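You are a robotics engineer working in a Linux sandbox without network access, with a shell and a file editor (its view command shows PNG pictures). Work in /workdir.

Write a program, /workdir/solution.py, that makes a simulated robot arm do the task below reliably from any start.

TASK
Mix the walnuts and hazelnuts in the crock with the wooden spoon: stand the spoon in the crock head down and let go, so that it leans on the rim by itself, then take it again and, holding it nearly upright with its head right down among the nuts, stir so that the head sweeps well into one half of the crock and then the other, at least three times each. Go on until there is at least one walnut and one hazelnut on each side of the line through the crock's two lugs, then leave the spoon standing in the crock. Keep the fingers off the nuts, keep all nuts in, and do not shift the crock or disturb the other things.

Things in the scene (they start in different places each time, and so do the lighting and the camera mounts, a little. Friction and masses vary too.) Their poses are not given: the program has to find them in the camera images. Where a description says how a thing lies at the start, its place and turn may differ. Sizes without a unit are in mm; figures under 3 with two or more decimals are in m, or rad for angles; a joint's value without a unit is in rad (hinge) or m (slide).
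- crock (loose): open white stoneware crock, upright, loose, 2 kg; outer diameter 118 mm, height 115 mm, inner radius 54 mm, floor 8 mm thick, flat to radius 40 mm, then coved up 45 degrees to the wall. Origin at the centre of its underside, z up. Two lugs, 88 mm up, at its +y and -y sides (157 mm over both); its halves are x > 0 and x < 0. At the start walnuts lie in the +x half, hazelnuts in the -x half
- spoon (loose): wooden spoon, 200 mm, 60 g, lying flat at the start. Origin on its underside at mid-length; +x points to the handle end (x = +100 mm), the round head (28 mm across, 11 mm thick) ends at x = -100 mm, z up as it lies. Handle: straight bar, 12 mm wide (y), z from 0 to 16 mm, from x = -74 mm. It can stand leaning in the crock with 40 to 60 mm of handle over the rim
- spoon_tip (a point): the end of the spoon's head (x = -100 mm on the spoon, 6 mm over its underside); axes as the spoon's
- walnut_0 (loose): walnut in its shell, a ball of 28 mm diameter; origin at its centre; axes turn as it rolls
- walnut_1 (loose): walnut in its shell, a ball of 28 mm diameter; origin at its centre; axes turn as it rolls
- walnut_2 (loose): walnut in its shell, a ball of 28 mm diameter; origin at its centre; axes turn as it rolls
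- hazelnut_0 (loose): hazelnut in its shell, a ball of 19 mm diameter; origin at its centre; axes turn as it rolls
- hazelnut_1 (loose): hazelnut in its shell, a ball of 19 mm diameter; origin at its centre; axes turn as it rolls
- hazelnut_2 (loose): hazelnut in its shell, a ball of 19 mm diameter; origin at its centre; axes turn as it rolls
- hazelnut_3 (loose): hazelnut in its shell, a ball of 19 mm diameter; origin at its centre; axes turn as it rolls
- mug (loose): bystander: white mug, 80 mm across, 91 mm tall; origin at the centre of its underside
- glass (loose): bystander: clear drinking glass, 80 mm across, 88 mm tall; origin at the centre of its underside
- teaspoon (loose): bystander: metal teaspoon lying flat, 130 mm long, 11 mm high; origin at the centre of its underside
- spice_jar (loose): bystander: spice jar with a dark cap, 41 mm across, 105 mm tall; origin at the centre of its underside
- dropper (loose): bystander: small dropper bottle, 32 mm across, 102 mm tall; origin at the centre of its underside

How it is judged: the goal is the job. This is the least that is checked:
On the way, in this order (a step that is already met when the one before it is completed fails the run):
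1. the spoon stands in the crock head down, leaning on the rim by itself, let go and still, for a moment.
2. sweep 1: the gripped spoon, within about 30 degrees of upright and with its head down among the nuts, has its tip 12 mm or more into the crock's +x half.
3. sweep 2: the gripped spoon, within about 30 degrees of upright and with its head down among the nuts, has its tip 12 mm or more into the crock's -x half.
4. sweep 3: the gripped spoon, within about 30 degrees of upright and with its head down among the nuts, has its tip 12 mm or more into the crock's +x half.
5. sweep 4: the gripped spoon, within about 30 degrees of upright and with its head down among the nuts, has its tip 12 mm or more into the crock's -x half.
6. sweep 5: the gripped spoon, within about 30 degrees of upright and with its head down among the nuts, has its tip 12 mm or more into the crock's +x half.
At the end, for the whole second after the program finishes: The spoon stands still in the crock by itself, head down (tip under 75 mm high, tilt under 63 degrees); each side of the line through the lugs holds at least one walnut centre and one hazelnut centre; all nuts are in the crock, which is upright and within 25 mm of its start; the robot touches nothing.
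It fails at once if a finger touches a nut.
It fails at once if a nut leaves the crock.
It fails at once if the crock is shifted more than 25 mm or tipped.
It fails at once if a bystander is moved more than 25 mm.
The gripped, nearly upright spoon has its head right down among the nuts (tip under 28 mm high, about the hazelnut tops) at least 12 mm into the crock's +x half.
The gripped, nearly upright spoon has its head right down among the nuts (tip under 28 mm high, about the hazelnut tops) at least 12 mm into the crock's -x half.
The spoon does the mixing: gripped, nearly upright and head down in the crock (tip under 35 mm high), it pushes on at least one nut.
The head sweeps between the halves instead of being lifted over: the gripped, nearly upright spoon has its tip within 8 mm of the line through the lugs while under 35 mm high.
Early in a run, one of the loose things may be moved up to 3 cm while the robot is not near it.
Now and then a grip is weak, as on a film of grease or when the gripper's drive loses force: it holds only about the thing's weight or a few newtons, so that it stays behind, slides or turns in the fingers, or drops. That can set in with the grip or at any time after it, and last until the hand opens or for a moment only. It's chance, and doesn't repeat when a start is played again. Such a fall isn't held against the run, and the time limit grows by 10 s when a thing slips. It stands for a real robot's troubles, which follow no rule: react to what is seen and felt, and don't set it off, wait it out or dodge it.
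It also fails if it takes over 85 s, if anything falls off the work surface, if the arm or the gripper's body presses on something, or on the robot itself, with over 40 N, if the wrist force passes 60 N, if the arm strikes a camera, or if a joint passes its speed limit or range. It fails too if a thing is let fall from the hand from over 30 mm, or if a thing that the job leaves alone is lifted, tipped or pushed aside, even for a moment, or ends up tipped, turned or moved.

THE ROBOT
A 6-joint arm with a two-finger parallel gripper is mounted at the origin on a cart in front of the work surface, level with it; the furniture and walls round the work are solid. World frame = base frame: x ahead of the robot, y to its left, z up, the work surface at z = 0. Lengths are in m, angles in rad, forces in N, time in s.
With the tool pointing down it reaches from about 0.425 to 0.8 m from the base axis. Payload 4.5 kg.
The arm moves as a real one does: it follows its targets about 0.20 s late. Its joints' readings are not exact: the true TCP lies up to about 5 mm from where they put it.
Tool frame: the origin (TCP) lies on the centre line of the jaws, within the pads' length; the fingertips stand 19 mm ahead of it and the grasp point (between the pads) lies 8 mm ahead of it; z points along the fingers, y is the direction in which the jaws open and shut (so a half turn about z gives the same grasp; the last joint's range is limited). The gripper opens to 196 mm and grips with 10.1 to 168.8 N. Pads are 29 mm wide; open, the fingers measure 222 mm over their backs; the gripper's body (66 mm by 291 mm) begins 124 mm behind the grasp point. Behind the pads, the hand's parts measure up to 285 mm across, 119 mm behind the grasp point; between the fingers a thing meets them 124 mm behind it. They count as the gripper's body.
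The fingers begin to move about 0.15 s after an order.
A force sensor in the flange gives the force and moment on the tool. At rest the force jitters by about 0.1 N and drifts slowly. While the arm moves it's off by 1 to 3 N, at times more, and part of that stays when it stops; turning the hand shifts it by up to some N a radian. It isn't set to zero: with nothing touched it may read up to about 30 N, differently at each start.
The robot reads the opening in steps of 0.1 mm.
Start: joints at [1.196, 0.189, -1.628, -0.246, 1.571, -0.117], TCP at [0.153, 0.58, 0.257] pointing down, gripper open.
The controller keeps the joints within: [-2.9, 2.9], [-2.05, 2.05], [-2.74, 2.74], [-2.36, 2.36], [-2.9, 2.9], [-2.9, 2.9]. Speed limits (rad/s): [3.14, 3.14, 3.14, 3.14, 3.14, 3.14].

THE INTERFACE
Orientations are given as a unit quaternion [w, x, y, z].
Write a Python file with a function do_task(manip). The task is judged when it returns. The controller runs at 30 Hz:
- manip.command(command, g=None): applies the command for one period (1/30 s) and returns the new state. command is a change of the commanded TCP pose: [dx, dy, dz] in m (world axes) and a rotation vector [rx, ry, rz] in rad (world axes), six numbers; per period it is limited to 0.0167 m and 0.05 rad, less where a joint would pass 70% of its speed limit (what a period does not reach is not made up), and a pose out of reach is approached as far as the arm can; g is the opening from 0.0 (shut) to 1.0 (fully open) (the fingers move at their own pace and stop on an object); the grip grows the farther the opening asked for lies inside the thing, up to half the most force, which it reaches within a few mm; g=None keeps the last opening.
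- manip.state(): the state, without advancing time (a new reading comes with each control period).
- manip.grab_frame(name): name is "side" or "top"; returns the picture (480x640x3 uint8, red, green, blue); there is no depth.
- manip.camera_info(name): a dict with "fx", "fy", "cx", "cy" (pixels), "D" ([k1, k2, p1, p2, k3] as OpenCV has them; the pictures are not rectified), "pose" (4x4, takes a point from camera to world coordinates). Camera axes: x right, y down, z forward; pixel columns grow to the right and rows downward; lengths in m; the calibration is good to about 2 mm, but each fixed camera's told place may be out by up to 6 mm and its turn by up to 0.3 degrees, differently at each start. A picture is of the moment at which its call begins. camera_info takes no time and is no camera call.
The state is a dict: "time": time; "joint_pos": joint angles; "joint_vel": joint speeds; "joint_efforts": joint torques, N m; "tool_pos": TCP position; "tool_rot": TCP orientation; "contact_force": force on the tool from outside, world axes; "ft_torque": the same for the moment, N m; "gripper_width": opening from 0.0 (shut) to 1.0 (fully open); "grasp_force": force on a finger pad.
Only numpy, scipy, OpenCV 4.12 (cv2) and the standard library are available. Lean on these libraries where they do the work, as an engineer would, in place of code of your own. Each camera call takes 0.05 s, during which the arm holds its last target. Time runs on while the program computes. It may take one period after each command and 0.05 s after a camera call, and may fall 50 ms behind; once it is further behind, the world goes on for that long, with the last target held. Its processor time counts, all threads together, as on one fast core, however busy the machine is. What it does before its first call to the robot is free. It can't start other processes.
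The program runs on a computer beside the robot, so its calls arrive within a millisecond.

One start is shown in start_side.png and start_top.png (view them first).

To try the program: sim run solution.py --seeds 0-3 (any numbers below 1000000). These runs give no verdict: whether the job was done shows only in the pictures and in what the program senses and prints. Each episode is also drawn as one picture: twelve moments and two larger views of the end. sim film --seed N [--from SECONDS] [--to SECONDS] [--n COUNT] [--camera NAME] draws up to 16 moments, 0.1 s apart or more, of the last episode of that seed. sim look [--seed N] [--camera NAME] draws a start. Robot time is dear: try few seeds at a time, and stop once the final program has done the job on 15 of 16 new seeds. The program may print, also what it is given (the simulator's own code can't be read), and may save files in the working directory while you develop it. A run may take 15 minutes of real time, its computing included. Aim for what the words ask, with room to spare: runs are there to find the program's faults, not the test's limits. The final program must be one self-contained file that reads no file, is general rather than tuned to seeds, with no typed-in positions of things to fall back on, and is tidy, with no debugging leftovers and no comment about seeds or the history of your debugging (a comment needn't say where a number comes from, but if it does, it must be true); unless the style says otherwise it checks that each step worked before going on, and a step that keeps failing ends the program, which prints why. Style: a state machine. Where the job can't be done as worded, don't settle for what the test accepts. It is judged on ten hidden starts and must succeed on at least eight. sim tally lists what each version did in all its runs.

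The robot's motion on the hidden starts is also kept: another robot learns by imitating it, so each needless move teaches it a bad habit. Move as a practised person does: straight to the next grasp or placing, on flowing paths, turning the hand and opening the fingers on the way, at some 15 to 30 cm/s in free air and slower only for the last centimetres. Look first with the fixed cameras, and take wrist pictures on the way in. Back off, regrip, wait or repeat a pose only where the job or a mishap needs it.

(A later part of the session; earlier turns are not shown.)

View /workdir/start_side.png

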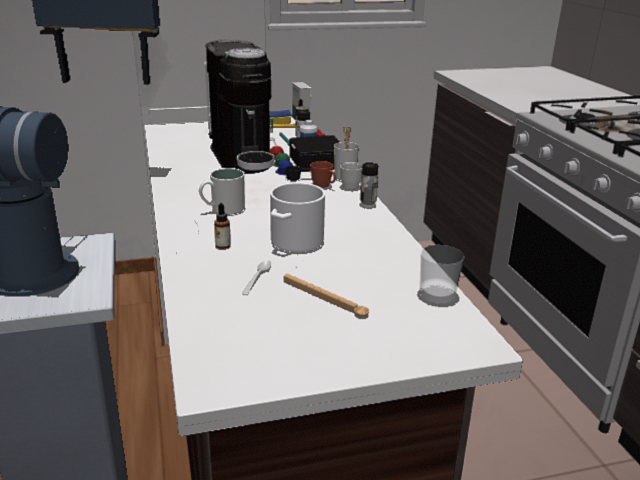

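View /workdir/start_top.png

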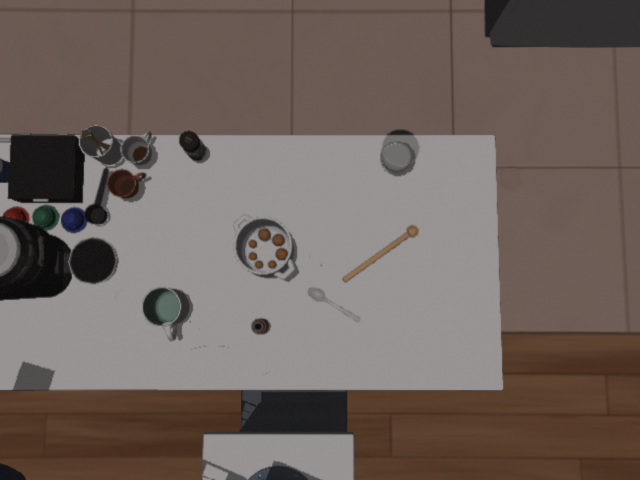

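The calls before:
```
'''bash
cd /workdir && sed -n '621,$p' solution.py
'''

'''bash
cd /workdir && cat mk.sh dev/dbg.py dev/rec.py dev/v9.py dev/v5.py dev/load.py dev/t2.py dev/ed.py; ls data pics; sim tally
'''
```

```text
        drag = ROLLING_DRAG * np.exp(400 * error * random.normal(size=count))
        ends, pinch = push_nuts(nuts[:, None] + scatter(error, (len(nuts), count)), tips, drag)
        depths = (ends / half).real
        seen = mix_margin(depths, in_view(ends, tips[-1]))
        margin = np.minimum(mix_margin(depths, np.ones(ends.shape, bool)), 0.014) + np.clip(seen, -0.004, 0.012)
        return margin - 5 * np.maximum(pinch - 0.001, 0) - 0.06 * np.abs(np.diff(tips, axis=0)).sum(0)

    count = 6000
    loops = np.full((7, count), start)
    loops[6] = random.uniform(-0.032, -0.010, count) + 1j * random.uniform(-0.007, 0.007, count)
    for knot, side in ((2, 1), (4, -1)):
        depth = side * random.uniform(0.022, 0.030, count) if sweep else random.uniform(-0.028, 0.028, count)
        loops[knot] = half * (depth + 1j * random.uniform(-0.022, 0.022, count))
    loops[1::2] = (loops[:-1:2] + loops[2::2]) / 2 + scatter(0.009, (3, count))
    loops = allowed(loops)[:, :1200]
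    for spread in (0.004, 0.002):
        best = loops[:, np.argsort(-merit(loops, 0))[:30]]
        loops = np.repeat(best, 30, axis=1)
        loops[1:] += scatter(spread, loops[1:].shape)
        loops = np.c_[best, allowed(loops)]
    best = loops[:, np.argsort(-merit(loops, 0))[:32]]
    merits = merit(np.repeat(best, 12, axis=1), 0.0015).reshape(-1, 12).mean(1)
    return spline @ best[:, merits.argmax()]


# ---------------------------------------------------------------- the arm

def curve(*controls, count=60):
    """A smooth path from the first to the last of the control poses."""
    degree = min(2, len(controls) - 1)
    knots = np.r_[[0] * degree, np.linspace(0, 1, len(controls) - degree + 1), [1] * degree]
    return BSpline(knots, np.array(controls), degree)(np.linspace(0, 1, count))


class Arm:
    """Follows a timed path of hand poses through a smoothing window, so that one move flows into the next."""
    PERIOD, WINDOW, TURN_RATE, JOINT_RATE = 1 / 30, 0.4, 1.0, 1.35

    def __init__(self, manip):
        self.manip, self.state = manip, manip.state()
        self.position = np.array(self.state["tool_pos"])
        self.rotation = Rotation.from_quat(self.state["tool_rot"], scalar_first=True)
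        self.opening = None
        self.clock = self.backlog = 0.0
        self.last_tick = self.state["time"]
        self.forces = deque([self.state["contact_force"]], maxlen=150)
        self.memory = 45        # periods over which the force's resting value is taken
        self.soft = np.zeros(3)     # 1 for the axes along which the hand yields to a push
        self.stop()

    @property
    def hand(self):
        return measured_hand(self.state)

    @property
    def width(self):
        return self.state["gripper_width"] * FULL_OPENING

    @property
    def time(self):
        return self.state["time"]

    @property
    def goal(self):
        return self.poses[-1]

    @property
    def time_left(self):
        return self.times[-1] - self.clock

    def stop(self):
        """Drop the path and hold the pose that the arm has now."""
        self.times, self.poses = np.array([self.clock - self.WINDOW]), self.hand[None]
        self.yielded = np.zeros(3)

    def cut(self):
        """Drop the rest of the path; the arm runs out gently."""
        here = [np.interp(self.clock, self.times, column) for column in self.poses.T]
        past = self.times < self.clock
        self.times, self.poses = np.r_[self.times[past], self.clock], np.vstack([self.poses[past], here])

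    def add(self, poses, speed, seconds=0.0):
        """Append poses, to be passed at no more than speed (one value, or one for each) and in no less than seconds."""
        poses = np.vstack([self.goal, poses])
        step = np.diff(poses, axis=0)
        joints = np.nan_to_num(np.abs(np.diff(solve_arm(poses)[0], axis=0))).max(1)
        durations = np.max([np.linalg.norm(step[:, :3], axis=1) / speed, joints / self.JOINT_RATE,
                            np.linalg.norm(step[:, 3:], axis=1) / self.TURN_RATE], axis=0)
        durations = np.maximum(durations, seconds / len(step) + 1e-6)
        self.times = np.r_[self.times, max(self.times[-1], self.clock) + 1e-6 + np.r_[0, np.cumsum(durations)]]
        self.poses = np.vstack([self.poses, poses])

    def bend_to(self, goal):
        """Ease the rest of the path over so that it ends at goal."""
        change = goal - self.goal
        if np.linalg.norm(change[:3]) < 0.0015 and np.linalg.norm(change[3:]) < rad(1.5):
            return
        span = max(0.3, np.linalg.norm(change[:3]) / 0.08, np.linalg.norm(change[3:]) / 0.3)
        if self.time_left < span:
            self.times = np.r_[self.times, max(self.times[-1], self.clock) + 1e-6, self.clock + span + 2e-6]
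            self.poses = np.vstack([self.poses, self.goal, self.goal])
        self.poses = self.poses + np.clip((self.times[:, None] - self.clock) / span, 0, 1) * change

    def tick(self):
        """One control period.  Time lost to the cameras is made up over the next few."""
        now = self.manip.state()["time"]
        self.backlog = min(self.backlog + max(now - self.last_tick, 0), 0.06)
        extra = min(self.backlog, 0.4 * self.PERIOD)
        self.clock, self.backlog = self.clock + self.PERIOD + extra, self.backlog - extra
        moments = self.clock - np.linspace(0, self.WINDOW, 15)
        hand = np.array([np.average(np.interp(moments, self.times, column), weights=np.hanning(17)[1:-1])
                         for column in self.poses.T])
        push = self.push * self.soft
        size = np.linalg.norm(push)
        self.yielded = 0.88 * self.yielded + push / (size + 1e-9) * 0.001 * np.clip(size - 2.0, 0, 4)
        rotation = hand_rotation(hand)
        shift = hand[:3] + self.yielded - rotation.apply([0, 0, GRASP_AHEAD]) - self.position
        turn = (rotation * self.rotation.inv()).as_rotvec()
        share = 1 / max(1, np.linalg.norm(shift) / 0.016, np.linalg.norm(turn) / 0.048)
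        self.position = self.position + share * shift
        self.rotation = Rotation.from_rotvec(share * turn) * self.rotation
        opening = None if self.opening is None else self.opening / FULL_OPENING
        self.state = self.manip.command(share * np.r_[shift, turn], opening)
        self.last_tick = self.state["time"]
        self.forces.append(self.state["contact_force"])

    @property
    def push(self):
        """The latest change of the outside force, free of the sensor's offset and drift."""
        forces = np.array(self.forces)[-self.memory:]
        return forces[-1] - np.median(forces, axis=0)

    def tare(self):
        self.forces = deque([self.state["contact_force"]], maxlen=self.forces.maxlen)

    def bumped(self, limit):
        return np.linalg.norm(self.push) > limit

    def arrived(self, within=0.0015):
        """Whether the path is done and the arm has caught up with it, or has had ample time to."""
        error = self.hand - self.goal
        close = np.linalg.norm(error[:3]) < within and np.linalg.norm(error[3:]) < 8 * within
        return self.time_left < (0 if close else -1.2)


def awkwardness(hands):
    """Zero for a path that the arm follows with ease; grows near joint limits and for a low or cramped wrist."""
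    joints, _, joint4 = solve_arm(hands)
    if np.isnan(joints).any():
        return np.inf
    lean = np.abs(hands[:, 4])
    body_z = hands[:, 2] + 0.119 * np.cos(lean) - 0.033 * np.sin(lean)
    return (100 * max(0, (np.abs(joints) - JOINT_RANGE).max() + 0.1)
            + 10 * max(0, 0.45 - np.abs(joints[:, 2]).min())
            + 50 * max(0, 0.19 - np.linalg.norm(joint4[:, :2], axis=1).min())
            + 500 * max(0, RIM_Z + 0.075 - joint4[:, 2].min())
            + 1000 * max(0, RIM_Z + 0.008 - body_z.min()))


# ---------------------------------------------------------------- the job

FREE_SPEED, CLEAR_Z = 0.28, 0.135       # in free air; fingertips or spoon above CLEAR_Z pass over everything
GRASP_ALONG = 0.174                     # on the part of the handle that stands out over the rim
LOWEST_GRASP = 0.0165                   # leaves the fingertips just over the work surface
PICK_OPENING, CROCK_OPENING = 0.036, 0.056
# With the handle to the robot's right and the hand leaning further that way,
# the top camera sees into the crock and the side camera sees the handle.
LEAN_HEADING, STIR_ANGLE = rad(-90), rad(112)
MOST_TRIES, STIR_UNTIL, TIME_LIMIT = 9, 74.0, 83.0


class Failure(Exception):
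    pass


class Job:
    """The state machine: each state is a method that returns the next one.

    look -> pick -> carry -> set_down -> let_go -> retake -> stir -> set_down -> let_go -> done

    A slip or a bump leads to put_back, back_off or search, and from there into the same chain.
    """

    def __init__(self, manip):
        self.manip, self.arm = manip, Arm(manip)
        self.cameras = {name: Camera(manip.camera_info(name)) for name in ("top", "side")}
        self.turns, self.ticks = itertools.cycle(self.cameras), 0
        self.pictures = deque(maxlen=8)
        self.latest = {}        # camera name -> newest picture
        self.rims = {}          # camera name -> time and pixel at which it last saw the rim's centre
        self.lug_yaw = self.nuts = None
        self.random = np.random.default_rng(0)
        self.spoon = None       # its pose when it isn't held
        self.grip = None
        self.gripped_at = 0.0
        self.crock_home = None  # where the crock was when the spoon first stood in it
        self.swept = False      # the head has been three times into each half
        self.sweeps_sure = False    # and the grip was found unchanged afterwards
        self.state, self.tries = self.look, Counter()

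    def run(self):
        while self.state:
            name = self.state.__name__
            print(f"{self.arm.time:5.1f} s  {name}")
            self.tries[name] += 1
            if self.tries[name] > MOST_TRIES:
                raise Failure(f"the step '{name}' keeps failing")
            self.state = self.state()

    # ---- sensing

    @property
    def crock(self):
        """Its centre as the top camera saw it, unless the side camera has since seen it elsewhere."""
        if not self.rims:
            return None
        seen = {name: self.cameras[name].on_plane(pixel, RIM_Z)[:2] for name, (_, pixel) in self.rims.items()}
        newer = "side" in seen and self.rims["side"][0] > self.rims["top"][0] and self.cameras["side"].aligned
        return seen["side" if newer and np.linalg.norm(seen["side"] - seen["top"]) > 0.014 else "top"]

    @property
    def held(self):
        return self.grip.spoon(self.arm.hand)

    def tip_depth(self):
        """The held spoon's tip along the crock's x axis; the head is thinner than the handle."""
        spoon = self.held
        return (spoon[:3] - 0.002 * spoon_axes(spoon)[2] - np.r_[self.crock, 0]) @ flat(self.lug_yaw)

    def in_crock(self, spoon):
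        return spoon[2] < RIM_Z and np.linalg.norm(spoon[:2] - self.crock) < RIM_IN

    def snap(self, name):
        """Take a picture, and keep the camera's alignment and the crock's place up to date with it."""
        camera, state, crock = self.cameras[name], self.manip.state(), self.crock
        picture = Picture(camera, self.manip.grab_frame(name), state, crock)
        if crock is not None:
            if picture.hand[1] < crock[1] + 0.1:        # the errors differ from place to place
                align_camera(picture)
            centre, quality = rim_fit(picture, crock, 0.046 if self.crock_home is None else 0.02)
            if quality > 0.45:
                self.rims[name] = picture.time, camera.project(np.r_[centre, RIM_Z])
        self.latest[name] = picture
        self.pictures.append(picture)
        return picture

    def step(self, every=5):
        """One control period.  Every few the cameras take a picture in turn, which is returned."""
        if self.arm.time > TIME_LIMIT:
            raise Failure("out of time")
        among_nuts = self.arm.opening == 0 and self.in_crock(self.held) and self.held[2] < 0.05
        stirring = self.state == self.stir
        self.arm.soft, self.arm.memory = np.array([1, 1, not stirring]) * among_nuts, 150 if stirring else 45
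        self.arm.tick()
        self.ticks += 1
        if self.ticks < every:
            return None
        self.ticks = 0
        return self.snap(next(self.turns))

    def wait(self, seconds):
        until = self.arm.time + seconds
        while self.arm.time < until:
            self.step()

    def finish_move(self, within=0.0015):
        while not self.arm.arrived(within):
            self.step()

    def give_way(self):
        """After a bump: stop, and move a little the way the contact pushes."""
        arm = self.arm
        arm.stop()
        arm.add([arm.goal + np.r_[0.008 * unit(arm.push), 0, 0]], 0.1)
        self.finish_move(0.003)
        arm.tare()

    def close_on_handle(self):
        """Shut the fingers; true if they hold the handle firmly."""
        arm = self.arm
        arm.tare()
        arm.opening, deadline, firm = 0.0, arm.time + 0.9, 0
        while firm < 4 and arm.time < deadline:
            self.step()
            firm = firm + 1 if arm.state["grasp_force"] > 45 else 0
        along, _, up = spoon_axes(self.spoon)
        offset = arm.hand[:3] - self.spoon[:3]
        self.grip, self.gripped_at = replace(self.grip, along=offset @ along, above=offset @ up), arm.time
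        return firm == 4 and 0.009 < arm.width < 0.021

    def open_to(self, opening):
        self.arm.opening, deadline = opening, self.arm.time + 1.0
        while self.arm.width < opening - 0.008 and self.arm.time < deadline:
            self.step()

    def grip_trouble(self, picture):
        """'lost', 'slipped' (the grip is brought up to date), 'weak' or None."""
        if self.arm.width < 0.006:
            return "lost"
        # Among the nuts little of the spoon shows, so it takes more pictures to be sure.
        least, most, doubt = (5, 8, 0.3) if self.in_crock(self.held) else (2, 4, 0.08)
        views = [view for view in self.pictures if view.time >= self.gripped_at][-most:]
        slipped = fit_grip(views, self.grip, doubt) if picture and len(views) >= least else None
        if slipped:
            self.grip, self.gripped_at = slipped, self.arm.time
            return "slipped"
        return "weak" if self.arm.state["grasp_force"] < 35 else None

    def looks_mixed(self, top, spoon, margin):
        """Find the nuts; true if both kinds are seen on both sides, at least margin from the line through the lugs."""
        nuts, sure = find_nuts(top, self.crock, spoon)
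        if nuts is None:
            return False
        self.nuts = nuts
        return mix_margin(nuts @ flat(self.lug_yaw)[:2], sure) > margin

    def follow_lying(self, overview):
        """Bring the lying spoon's pose up to date; returns the newest top picture that still shows all of it."""
        top, side = self.latest["top"], self.latest.get("side")
< truncated lines 320-388 >
...lip((share - 0.78) / 0.22, 0, 1)
        tilts = (1 - leaving - ending) * stir_tilt(tips.real) + leaving * (np.pi / 2 - spoon[4]) \
            + ending * min(VIEW_TILT, np.pi / 2 - self.lean_pose(-tips[-1].real)[4] - rad(3))
        heights = STIR_Z + np.maximum(np.abs(tips) - FLOOR_FLAT + 0.002, 0) + leaving * max(spoon[2] - STIR_Z, 0)
        return np.c_[crock + np.c_[(tips * turn).real, (tips * turn).imag], heights,
                     LEAN_HEADING + leaving * (spoon[3] - LEAN_HEADING), np.pi / 2 - tilts]

    def reach_path(self, goal):
        """Hand poses from here, round the robot's base and over everything, to just above goal."""
        start, height = self.arm.goal, max(goal[2] + 0.05, CLEAR_Z)
        over, low = np.r_[goal[:2], height + 0.1, goal[3:]], np.r_[goal[:2], height, goal[3:]]
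        if np.linalg.norm((start - goal)[:2]) < 0.04 and np.abs(start - goal)[3:].max() < rad(20):
            return curve(start, np.r_[goal[:2], max(min(start[2], height), goal[2] + 0.03), goal[3:]])
        via = (start + over) / 2
        spread = np.arccos(min(1, unit(start[:2]) @ unit(goal[:2])))
        via[:2] = unit(via[:2]) * max(np.linalg.norm(via[:2]), 0.49 / np.cos(spread / 4))
        via[2] = max(via[2], over[2])
        return curve(start, via, over, low)

    def carry_path(self, spoon, heading, elevation):
        """Spoon poses up over everything, across, and down to the crock's mouth, steepening on the way."""
        height = CLEAR_Z + 0.03
        over = np.r_[self.crock, height, heading, elevation]
        mouth = np.r_[self.crock, RIM_Z - 0.01, heading, elevation]
        if self.in_crock(spoon):
            upright = np.r_[self.crock, spoon[2] + 0.012, spoon[3], max(spoon[4], rad(72))]
            return np.vstack([curve(spoon, upright), curve(upright, np.r_[upright[:3], heading, upright[4]])])
        if spoon[2] > height - 0.02:
            return curve(spoon, over, mouth)
        top = np.r_[spoon[:2], height, spoon[3], max(spoon[4], elevation / 2)]
        return curve(spoon, spoon + [0, 0, 0.35 * (height - spoon[2]), 0, 0], top, over, mouth)

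    def choose_grip(self, spoon, leans):
        """The grip, of those with the given leans of the hand, that suits the arm from here to the crock.

        Also returns the spoon's pose with its heading wound the way it is best turned from.
        """
        above = max(0, LOWEST_GRASP - spoon_point(spoon, GRASP_ALONG)[2])
        options = []
        for turn in wrap(spoon[3] - LEAN_HEADING) + np.array([-2, 0, 2]) * np.pi:
            if abs(turn) < rad(230):
                start = np.r_[spoon[:3], LEAN_HEADING + turn, spoon[4]]
                path = np.vstack([self.carry_path(start, LEAN_HEADING, rad(66))[::6], self.lean_pose()])
                for (rank, lean), half_turns in itertools.product(enumerate(leans), (0, 1)):
                    grip = Grip(GRASP_ALONG, above, spoon[4] + lean, half_turns)
                    hands = grip.hand(path)
                    cost = awkwardness(hands) + abs(turn) + 0.4 * abs(hands[0, 3] - self.arm.goal[3]) + 0.4 * rank
                    options.append((cost, grip, start))
        cost, grip, start = min(options, key=lambda option: option[0])
        if not np.isfinite(cost):
            raise Failure("the spoon is out of reach")
        return grip, start

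    # ---- states

    def look(self):
        top = self.snap("top")
        crock = find_crock(top)
        self.spoon, score = find_lying(top)
        if crock is None or score < 0.5:
            print("the crock or the spoon is not to be seen")
            self.wait(0.3)
            return self.look
        self.rims["top"] = top.time, top.camera.project(np.r_[crock, RIM_Z])
        nuts = (top.mask([ring(crock, RIM_IN, RIM_Z)]) > 0) & (top.brown == 1)
        top.camera.nut_redness = np.percentile(top.redness[nuts], 40)
        self.lug_yaw, _ = find_lugs(top, crock, 0, np.pi / 2)
        return self.pick

    def pick(self):
        """Go for the handle's end, following the spoon if it is moved meanwhile."""
        arm, overview, is_lying = self.arm, self.latest["top"], self.spoon[4] == 0
        grip, self.spoon = self.choose_grip(self.spoon, rad([12, 5, -3, -12, 25, 40]))
        goal = grip.hand(self.spoon)
        arm.opening = PICK_OPENING if is_lying else 0.046
        arm.add(self.reach_path(goal), FREE_SPEED)
        descent = curve(arm.goal, goal)
        arm.add(descent, np.interp(descent[:, 2] - goal[2], [0.02, 0.11], [0.045, 0.2]))
        while not arm.arrived(0.002):
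            picture = self.step(8 if arm.time_left > 2.2 else 4)
            if arm.hand[2] < goal[2] + 0.11 and arm.bumped(14):
                return self.back_off
            if picture and is_lying and arm.hand[2] > goal[2] + 0.025:
                overview = self.follow_lying(overview)
                arm.bend_to(grip.hand(self.spoon))
        self.grip = grip
        return self.grasp

    def grasp(self):
        return self.carry if self.close_on_handle() else self.regrip

    def carry(self):
        """Take the spoon to the crock's mouth, watching that it stays as it was gripped."""
        arm, spoon = self.arm, self.grip.spoon(self.arm.goal)
        path = self.carry_path(spoon, LEAN_HEADING, max(spoon[4], rad(66)))
        arm.add(self.grip.hand(path), np.interp(path[:, 2], [0.01, 0.06], [0.14, FREE_SPEED]))
        while arm.time_left > 0.05:
            picture = self.step()
            trouble = self.grip_trouble(picture)
            if trouble == "lost":
                return self.search
            if trouble and arm.hand[2] < 0.08:
                arm.cut()
                return self.put_back
            if trouble == "slipped":
                return self.steady
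            if self.held[2] < CLEAR_Z and arm.bumped(16):
                self.give_way()
                return self.steady
            if picture and path[-1, 2] > 0.08 and arm.time_left > 0.3:
                arm.bend_to(self.grip.hand(np.r_[self.crock, path[-1, 2:]]))
        return self.set_down

    def steady(self):
        """Stop, and see how the spoon sits in the fingers now."""
        self.arm.cut()
        deadline = self.arm.time + 2.0
        calm_from = self.arm.time + 0.7
        while self.arm.time < min(calm_from, deadline):
            trouble = self.grip_trouble(self.step(3))
            if trouble == "lost":
                return self.search
            if trouble == "slipped":
                calm_from = self.arm.time + 0.6
        if self.in_crock(self.held):
            return self.set_down
        by_its_place = np.linalg.norm((self.arm.hand[:3] - spoon_point(self.spoon, GRASP_ALONG))[:2]) < 0.04
        return self.put_back if by_its_place and self.held[2] < 0.03 else self.carry

    def put_back(self):
        """Lay the spoon down where it was, for a fresh grip."""
        arm = self.arm
        place = spoon_point(self.spoon, GRASP_ALONG)
        path = curve(arm.goal, np.r_[place[:2], max(place[2], LOWEST_GRASP), arm.goal[3],
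                                     np.clip(arm.goal[4], -rad(12), rad(12))])
        arm.add(path, np.interp(path[:, 2] - path[-1, 2], [0.01, 0.08], [0.05, 0.15]))
        while not arm.arrived(0.003):
            self.step()
            if arm.bumped(18):
                self.give_way()
        return self.regrip

    def regrip(self):
        """Open, and shut again if the handle lies well between the fingers."""
        self.open_to(PICK_OPENING)
        self.wait(0.2)
        if self.spoon[4] == 0:
            self.spoon, score = fit_lying([self.snap("top"), self.snap("side")], self.spoon, 0.024)
            self.grip = replace(self.grip, along=GRASP_ALONG, above=LOWEST_GRASP - HANDLE_HALF,
                                angle=self.arm.goal[4] * (-1.0) ** self.grip.half_turns)
            error = self.grip.hand(self.spoon) - self.arm.goal
            if score > 0.4 and np.linalg.norm(error[:3]) < 0.009 and abs(error[3]) < rad(8):
                return self.grasp
        return self.back_off

    def back_off(self):
        """Rise a little and find the spoon again close by."""
        arm = self.arm
        arm.stop()
        arm.add(curve(arm.goal, arm.goal + [0, 0, 0.07, 0, 0]), 0.2)
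        self.finish_move(0.005)
        if self.spoon[4] == 0 and self.tries["back_off"] < 3:
            self.spoon, score = fit_lying(self.latest.values(), self.spoon, 0.042)
            if score > 0.4:
                return self.pick
        return self.search

    def set_down(self):
        """Lower the head between the nuts and lean the handle on the rim; after stirring, check the work."""
        arm, spoon, lean = self.arm, self.grip.spoon(self.arm.goal), self.lean_pose()
        if spoon[2] > 0.03:
            path = curve(spoon, np.r_[self.crock, lean[2] + 0.003, lean[3], max(spoon[4], rad(66))], lean)
            arm.add(self.grip.hand(path), np.interp(path[:, 2], [0.02, 0.07], [0.07, 0.16]))
        else:       # the tip stays where it is if it can, so as to leave the nuts as they are
            ahead, left = (np.array([flat(LEAN_HEADING), flat(LEAN_HEADING + np.pi / 2)])[:, :2] @ (spoon[:2] - self.crock))
            lean = self.lean_pose(np.clip(-ahead, 0.008, 0.036), np.clip(left, -0.008, 0.008))
            arm.add(self.grip.hand(curve(spoon, lean)), 0.08)
        firm = True
        while not arm.arrived(0.002):
            trouble = self.grip_trouble(self.step())
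            if trouble == "lost":
                return self.search
            firm = firm and not trouble
            if trouble == "slipped" and arm.time_left > 0.3:
                return self.steady
            if arm.bumped(12):
                self.give_way()
                if self.held[2] > 0.035:        # it came down on a nut
                    return self.set_down
        self.spoon = self.held
        if self.swept and arm.time < STIR_UNTIL:
            top = self.snap("top")
            if not self.sweeps_sure and firm and fit_grip([top], self.grip, 0.035, with_head=True):
                self.swept = False      # the spoon had shifted in the fingers unseen
                return self.let_go
            self.sweeps_sure = True
            if firm and not self.looks_mixed(top, self.spoon, 0.004):
                return self.stir
        return self.let_go

    def let_go(self):
        self.open_to(CROCK_OPENING)
        return self.withdraw if self.swept else self.retake

    def retake(self):
        """Swing the open hand round to the stirring grip while the spoon stands by itself, then take it."""
        arm = self.arm
        half_turns = round((arm.goal[3] - self.spoon[3]) / np.pi)
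        grip = Grip(GRASP_ALONG - 0.002, 0.0, STIR_ANGLE, half_turns)
        arm.add(curve(arm.goal, grip.hand(self.spoon)), 0.15)
        if not self.watch_standing(arm.time + 0.3, grip):
            return self.search
        if self.crock_home is None:
            self.crock_home = self.crock
        yaw, quality = find_lugs(self.latest["top"], self.crock, self.lug_yaw, rad(30))
        if quality > 0.2:
            self.lug_yaw = yaw
        self.looks_mixed(self.latest["top"], self.spoon, 0)
        self.grip = grip
        return self.stir if self.close_on_handle() else self.let_go

    def stir(self):
        """Stir loop by loop until each half has been swept three times and the nuts are seen to be mixed."""
        arm, sweeps = self.arm, SWEEPS if self.swept else 0
        side = np.sign(self.tip_depth()) or 1       # the half that the head was in last
        while arm.time < STIR_UNTIL:
            arm.add(self.grip.hand(self.next_stroke(-side, sweeps < SWEEPS)), FREE_SPEED, STROKE_TIME)
            while not arm.arrived(0.003):
                trouble = self.grip_trouble(self.step())
                if trouble:     # sweeps made with a slipping spoon may have fallen short, and don't count
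                    arm.cut()
                    return self.search if trouble == "lost" else self.set_down
                if arm.bumped(9):
                    self.give_way()
                if -side * self.tip_depth() > SWEEP_DEPTH and self.held[2] < 0.02 and self.held[4] > rad(66):
                    sweeps, side = sweeps + 1, -side
            top = self.snap("top")
            if self.looks_mixed(top, self.grip.spoon(top.hand), 0.005) and sweeps >= SWEEPS:
                break
        self.swept = sweeps >= SWEEPS
        return self.set_down

    def withdraw(self):
        """Draw back from the handle, and check that the spoon stands and the nuts are mixed."""
        arm = self.arm
        arm.add(curve(arm.goal, arm.goal + np.r_[0.07 * spoon_axes(self.spoon)[0], 0, 0]), 0.2)
        if not self.watch_standing(arm.time, None):
            return self.search
        if self.looks_mixed(self.latest["top"], self.spoon, 0.0035):
            return None
        if arm.time > STIR_UNTIL - 4:
            raise Failure("the nuts are not seen to be mixed, and no time is left to stir them again")
        return self.retake if abs(self.spoon[3] - LEAN_HEADING) < rad(30) else self.pick

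    def search(self):
        """Move out of the cameras' way and find the spoon, wherever it has got to."""
        arm = self.arm
        arm.cut()
        arm.opening = CROCK_OPENING
        self.wait(0.3)
        raised = np.r_[arm.goal[:2], max(arm.goal[2], 0.27), arm.goal[3:]]
        yaw = LEAN_HEADING + np.pi * np.clip(round((raised[3] - LEAN_HEADING) / np.pi), 0, 1)
        beside = np.r_[self.crock + 0.13 * flat(LEAN_HEADING)[:2], 0.25, yaw, rad(35) * np.cos(yaw - LEAN_HEADING)]
        aside = np.r_[0.52 * flat(np.arctan2(*self.crock[::-1]) + rad(32))[:2], 0.3, yaw, 0]
        for view in (beside, aside):
            arm.add(curve(arm.goal, raised, view) if view is beside else curve(arm.goal, view), FREE_SPEED)
            self.finish_move(0.005)
            top, side = self.snap("top"), self.snap("side")
            standing, score = fit_leaning([top, side], self.crock, LEAN_HEADING, np.pi)
            if spoon_score(top, standing[None])[0] > 0.2 and score > 0.45:
                self.spoon = standing
                if self.swept and self.looks_mixed(top, standing, 0.0035):
                    return self.withdraw
                return self.retake if abs(standing[3] - LEAN_HEADING) < rad(30) else self.pick
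            spoon, score = find_lying(top)
            if score > 0.7:
                spoon, score = fit_lying([top, side], spoon, 0.012)
            propped, propped_score = find_propped(top, side)
            if max(score, propped_score) > 0.7:
                self.spoon = propped if propped_score > score + 0.2 else spoon
                return self.pick
        print("the spoon is not to be seen")
        return self.search


def do_task(manip):
    try:
        Job(manip).run()
        print("done: the nuts are mixed and the spoon stands in the crock")
    except Failure as failure:
        print(f"stopped: {failure}")
```

```text
cat solution.py dev/dbg.py $1 dev/rec.py > dev/exp.py

np.set_printoptions(precision=4,suppress=True,linewidth=170)
_L=[]
_step=Job.step
def _s(self,every=5):
    p=_step(self,every)
    if p: _L.append((p.time,self.grip and (self.grip.along,self.grip.above,float(self.grip.angle),self.grip.half_turns),self.spoon,self.crock,self.lug_yaw,self.swept,{n:c.place.copy() for n,c in self.cameras.items()}))
    return p
Job.step=_s
_gt=Job.grip_trouble
def _g(self,p):
    old=self.grip;r=_gt(self,p)
    if r and r!=getattr(self,'_r',None) or r=='slipped': print('   trouble %.2f'%self.arm.time,r,'dangle %.0f dalong %.0f F %.0f'%(np.degrees(self.grip.angle-old.angle),1e3*(self.grip.along-old.along),self.arm.state['grasp_force']))
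    self._r=r
    return r
Job.grip_trouble=_g
_b=Arm.bumped
def _bb(self,l):
    r=_b(self,l)
    if r: print('   bump %.2f'%self.time,l,self.hand)
    return r
Arm.bumped=_bb
_ns=Job.looks_mixed
def _n(self,top,spoon,margin):
    r=_ns(self,top,spoon,margin)
    _M.append((top.time,self.nuts,_NS[-1][1],self.lug_yaw,self.crock))
    print('   %.1f nuts'%top.time,r,' '.join('%d%s'%(x,'' if s else '?') for x,s in zip(self.nuts@flat(self.lug_yaw)[:2]*1e3,_NS[-1][1])),(spoon-np.r_[self.crock,0,0,0])[:3]*1e3//1,'crock',self.crock)
    return r
Job.looks_mixed=_n
_c=Job.close_on_handle
def _cc(self):
    r=_c(self);spoon,grip=self.spoon,self.grip;print('   close',r,'w %.1f'%(self.arm.width*1e3),'angle %.0f'%np.degrees(grip.angle),grip.half_turns,spoon-(np.r_[self.crock,0,0,0] if spoon[4] else 0),self.crock);return r
Job.close_on_handle=_cc
_run=Job.run
def _r(self):
    try:_run(self)
    finally:
        C=np.array([p[1] for p in _R if p[0]>_R[0][0]]) if len(_R)>1 else np.zeros((1,2));print('   crock shift max %.1f mm'%(np.linalg.norm(C-C[0],axis=1).max()*1.96))
Job.run=_r
_R=[]
_sn=Job.snap
def _snp(self,n):
    p=_sn(self,n)
    if n=='top' and self.crock_home is not None:_R.append(self.rims['top'])
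    return p
Job.snap=_snp

_M=[];_NS=[]
_fn=find_nuts
def find_nuts(*a):
    r=_fn(*a);_NS.append(r);return r
_L.append((-9,None,None,None,None,None,_M)) if 0 else None

class _Rec:
    def __init__(s,m): s.m=m; s.states=[]; s.frames=[]; s.notes=[]
    def state(s): return s.m.state()
    def camera_info(s,n): return s.m.camera_info(n)
    def command(s,c,g=None):
        st=s.m.command(c,g); s.states.append((st,np.array(c),g)); return st
    def grab_frame(s,n):
        st=s.m.state(); f=s.m.grab_frame(n); s.frames.append((n,st,f)) if len(s.frames)<230 else None; return f
_task=do_task
def do_task(m):
    import pickle,os,traceback
    r=_Rec(m); info={n:m.camera_info(n) for n in('top','side')}
    try: _task(r)
    except Exception: traceback.print_exc(file=__import__('sys').stdout)
    key='%04d'%(int(info['top']['pose'][0,3]*1e7)%10000)
    pickle.dump(_M,open("/workdir/data/nut_%s.pkl"%key,"wb")); pickle.dump(_L,open("/workdir/data/dbg_%s.pkl"%key,"wb")); pickle.dump((info,r.states,len(r.frames)),open('/workdir/data/run_%s.pkl'%key,'wb'))
    for i in range(0,len(r.frames),50): pickle.dump(r.frames[i:i+50],open('/workdir/data/fr_%s_%d.pkl'%(key,i),'wb'))
    print('log',key)
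import sys;sys.path.insert(0,'dev')
from v5 import *
ims=[]
for arg in sys.argv[1:]:
    key,ts=arg.split(':');ts=[float(t) for t in ts.split(',')];last=None
    for n,p,f,s,l in replay(key):
        if n=='top' and ts and p.time>ts[0]-.2:
            ts.pop(0);sp=Grip(*l[1]).spoon(p.hand) if s['grasp_force']>1 else l[2];crock=l[3]
            w,h=find_nuts(p,crock,sp)
            v=np.dstack([p.plan_view(c,crock,.02,.06,.0004)[0] for c in(p.blue,p.green,p.red)]);v=(255*np.clip(v*.85,0,1)**.7).astype(np.uint8).copy()
            hid=p.plan_view(p.hidden,crock,.02,.06,.0004)[0];cv2.drawContours(v,cv2.findContours(hid,1,1)[0],-1,(0,200,0),1)
            for L,r,col in((w,.014,(0,0,255)),(h,.0095,(255,0,0))):
                for x in L: cv2.circle(v,(int(x[1]/.0004+150.5),int(x[0]/.0004+150.5)),int(r/.0004),col,1)
            d=flat(l[4]+np.pi/2)[1::-1]*200;cv2.line(v,tuple(np.int32(150+d)),tuple(np.int32(150-d)),(0,255,255),1)
            cv2.putText(v,'%s %.1f'%(key,p.time),(2,14),0,.5,(0,0,255));ims.append(v)
cv2.imwrite('pics/m2.png',tile(ims,6))
import sys;sys.path.insert(0,'dev')
from load import *
exec(open('solution.py').read())
def replay(key):
    info,states,fr=load(key);L=pickle.load(open(f'data/dbg_{key}.pkl','rb'));T=np.array([l[0] for l in L])
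    cam={n:Camera(info[n]) for n in info}
    for i,(n,s,f) in enumerate(fr):
        l=L[np.abs(T-s['time']).argmin()]
        if i==0:
            p=Picture(cam[n],f,s);c=find_crock(p)
            nuts=(p.mask([ring(c,RIM_IN,RIM_Z)])>0)&(p.brown==1);p.camera.nut_redness=np.percentile(p.redness[nuts],40);yield n,p,f,s,l;continue
        for m in cam: cam[m].place=l[6][m]
        yield n,Picture(cam[n],f,s,l[3]),f,s,l
def show(p,f,cen,sp=None,S=110,Z=2):
    u=p.camera.project(np.array([cen]))[0];o=u-S/2;M=np.array([[Z,0,-o[0]*Z],[0,Z,-o[1]*Z]],float)
    a=cv2.warpAffine(cv2.remap(f,*p.camera.maps,1)[...,::-1].copy(),M,(S*Z,S*Z),flags=2);a=(255*(a/255.)**.7).astype(np.uint8)
    b=cv2.cvtColor(cv2.warpAffine((p.spoon_evidence*127+128).astype(np.uint8),M,(S*Z,S*Z)),8)
    if sp is not None:
        u=(p.camera.project(spoon_point(sp,np.array([[0],[.2]])))-o)*Z;cv2.line(b,tuple(np.int32(u[0]*16)),tuple(np.int32(u[1]*16)),(0,0,255),1,cv2.LINE_AA,4)
    cv2.putText(a,'%.2f'%p.time,(2,14),0,.5,(0,0,255));return np.vstack([a,b])
if __name__=='__main__':
    ims=[]
    d=pickle.load(open('data/f2.pkl','rb'));top=Picture(Camera(d['top_info']),d['top'],d['state']);print(find_crock(top),find_lying(top),spoon_ends(top))
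    cv2.imwrite('pics/m2.png',(top.spoon_evidence*127+128).astype(np.uint8))
    lat={}
    for n,p,f,s,l in replay('7388'):
        lat[n]=p
        if 2.6<p.time<4.3: print(n,p.time,fit_lying([p],l[2],.042),spoon_score(p,l[2][None]))
        if 17.3<p.time<18.7: sp=Grip(*l[1]).spoon(p.hand);ims.append(show(p,f,spoon_point(sp,.1),sp))
    for n,p,f,s,l in replay('5150'):
        if 12.3<p.time<14.5: sp=Grip(*l[1]).spoon(p.hand) if p.time>12.7 else l[2];ims.append(show(p,f,spoon_point(sp,.1),sp));print(p.time,s['contact_force'],sp)
    cv2.imwrite('pics/m.png',tile(ims,8))
import pickle,numpy as np,cv2
np.set_printoptions(precision=4,suppress=True,linewidth=190)
def load(key):
    info,states,n=pickle.load(open(f'/workdir/data/run_{key}.pkl','rb'))
    fr=[f for i in range(0,n,50) for f in pickle.load(open(f'/workdir/data/fr_{key}_{i}.pkl','rb'))]
    return info,states,fr
def tile(ims,w):
    ims=ims+[ims[0]*0]*(-len(ims)%w); return np.vstack([np.hstack(ims[i:i+w]) for i in range(0,len(ims),w)])
exec(open('solution.py').read())
import time
rng=np.random.default_rng(1);ims=[]
for trial in range(6):
    yaw=rng.uniform(0,6.28);half=np.exp(1j*yaw)
    nuts=half*np.exp(1j*(rad([-55,0,55,115,158,202,245])+rng.normal(size=7)*.05))*np.array([.033]*3+[.034]*4);tip=-.02+0j
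    nuts=push_nuts(nuts[:,None],np.linspace(0,tip,30)[:,None],.3)[0][:,0];side=np.sign((tip/half).real)
    for k in range(3):
        t=time.time();path=plan_stroke(nuts,tip,-side*half,True,lambda n,t:(np.abs((n-t).imag)>.011)|((n-t).real<0),rng);t=time.time()-t
        f=gaussian_filter1d(np.pad(path,(4,10),'edge'),2.6,mode='nearest')
        end,pinch=push_nuts(nuts[:,None],f[:,None],.3);end=end[:,0]
        print(trial,k,'%.2f s'%t,'margin %.1f pinch %.1f len %.0f'%(1e3*mix_margin((end/half).real,np.ones(7,bool)),pinch[0]*1e3,1e3*np.abs(np.diff(f)).sum()))
        im=np.full((300,300,3),255,np.uint8);px=lambda z:(int(150+z.real*2800),int(150+z.imag*2800))
        cv2.line(im,px(half*.05j),px(-half*.05j),(0,200,200))
        for a,b,r in zip(nuts,end,NUT_RADII): cv2.circle(im,px(a),int(r*2800),(190,190,190));cv2.circle(im,px(b),int(r*2800),(0,0,255) if r>.01 else(255,0,0));cv2.line(im,px(a),px(b),(150,150,150))
        cv2.polylines(im,[np.array([px(z) for z in f])],False,(0,140,0),2);ims.append(im);nuts,tip=end,path[-1]
cv2.imwrite('pics/m.png',np.vstack([np.hstack(ims[i:i+6]) for i in range(0,18,6)]))
class Ed:
    def __init__(s): s.t=open('/workdir/solution.py').read()
    def rep(s,a,b):
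        assert s.t.count(a)==1,(s.t.count(a),a); s.t=s.t.replace(a,b)
    def between(s,a,b,new):
        i=s.t.index(a);j=s.t.index(b,i); s.t=s.t[:i]+new+s.t[j:]
    def save(s): open('/workdir/solution.py','w').write(s.t)
data:
dbg_7256.pkl
dbg_7360.pkl
dbg_8350.pkl
dbg_9959.pkl
f0.pkl
f1.pkl
f10.pkl
f11.pkl
f12.pkl
f13.pkl
f14.pkl
f15.pkl
f2.pkl
f3.pkl
f4.pkl
f5.pkl
f6.pkl
f7.pkl
f8.pkl
f9.pkl
fr_7256_0.pkl
fr_7256_100.pkl
fr_7256_150.pkl
fr_7256_200.pkl
fr_7256_50.pkl
fr_7360_0.pkl
fr_7360_100.pkl
fr_7360_150.pkl
fr_7360_200.pkl
fr_7360_50.pkl
fr_8350_0.pkl
fr_8350_100.pkl
fr_8350_150.pkl
fr_8350_200.pkl
fr_8350_50.pkl
fr_9959_0.pkl
fr_9959_100.pkl
fr_9959_150.pkl
fr_9959_200.pkl
fr_9959_50.pkl
kin.pkl
nut_7256.pkl
nut_7360.pkl
nut_8350.pkl
nut_9959.pkl
run_7256.pkl
run_7360.pkl
run_8350.pkl
run_9959.pkl

pics:
film_19_1.png
film_20_1.png
film_21_1.png
film_24_0.png
film_24_1.png
film_24_2.png
film_27_0.png
film_27_1.png
film_27_2.png
film_30_0.png
film_30_1.png
film_30_2.png
film_33_0.png
film_33_1.png
film_33_2.png
film_37_3.png
film_37_4.png
film_37_5.png
film_37_6.png
film_41_10.png
film_41_7.png
film_41_8.png
film_41_9.png
film_45_10.png
film_45_7.png
film_45_8.png
film_45_9.png
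look_1.png
look_10.png
look_11.png
look_12.png
look_2.png
look_3.png
look_4.png
look_5.png
look_6.png
look_7.png
look_8.png
look_9.png
m.png
m0.png
m1.png
m2.png
part_0_1.png
part_1_1.png
version 1, dev/probe.py: 2 runs, on seeds 0-1; peak wrist force 0 N, highest fall 0 mm, largest shift of a thing to be left alone 0 mm
version 2, dev/probe.py: 16 runs, on seeds 0-15; peak wrist force 0 N, highest fall 0 mm, largest shift of a thing to be left alone 0 mm
version 3, dev/kin.py: 1 runs, on seeds 1; peak wrist force 2 N, highest fall 0 mm, largest shift of a thing to be left alone 0 mm
version 4, dev/exp.py: 1 runs, on seeds 1; peak wrist force 56 N, highest fall 1 mm, largest shift of a thing to be left alone 7 mm
version 5, dev/exp.py: 1 runs, on seeds 1; peak wrist force 56 N, highest fall 0 mm, largest shift of a thing to be left alone 0 mm
version 6, dev/exp.py: 3 runs, on seeds 0-2; peak wrist force 32 N, highest fall 0 mm, largest shift of a thing to be left alone 0 mm
version 7, dev/exp.py: 3 runs, on seeds 0-2; peak wrist force 59 N, highest fall 2 mm, largest shift of a thing to be left alone 6 mm
version 8, dev/exp.py: 3 runs, on seeds 0-2; peak wrist force 11 N, highest fall 5 mm, largest shift of a thing to be left alone 14 mm
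version 9, dev/exp.py: 3 runs, on seeds 0-2; peak wrist force 9 N, highest fall 2 mm, largest shift of a thing to be left alone 7 mm
version 10, dev/exp.py: 4 runs, on seeds 3-6; peak wrist force 26 N, highest fall 2 mm, largest shift of a thing to be left alone 7 mm
version 11, dev/exp.py: 4 runs, on seeds 7-10; peak wrist force 8 N, highest fall 3 mm, largest shift of a thing to be left alone 16 mm
version 12, dev/exp.py: 4 runs, on seeds 7-10; peak wrist force 12 N, highest fall 1 mm, largest shift of a thing to be left alone 13 mm
The program as it stands hasn't run.
```

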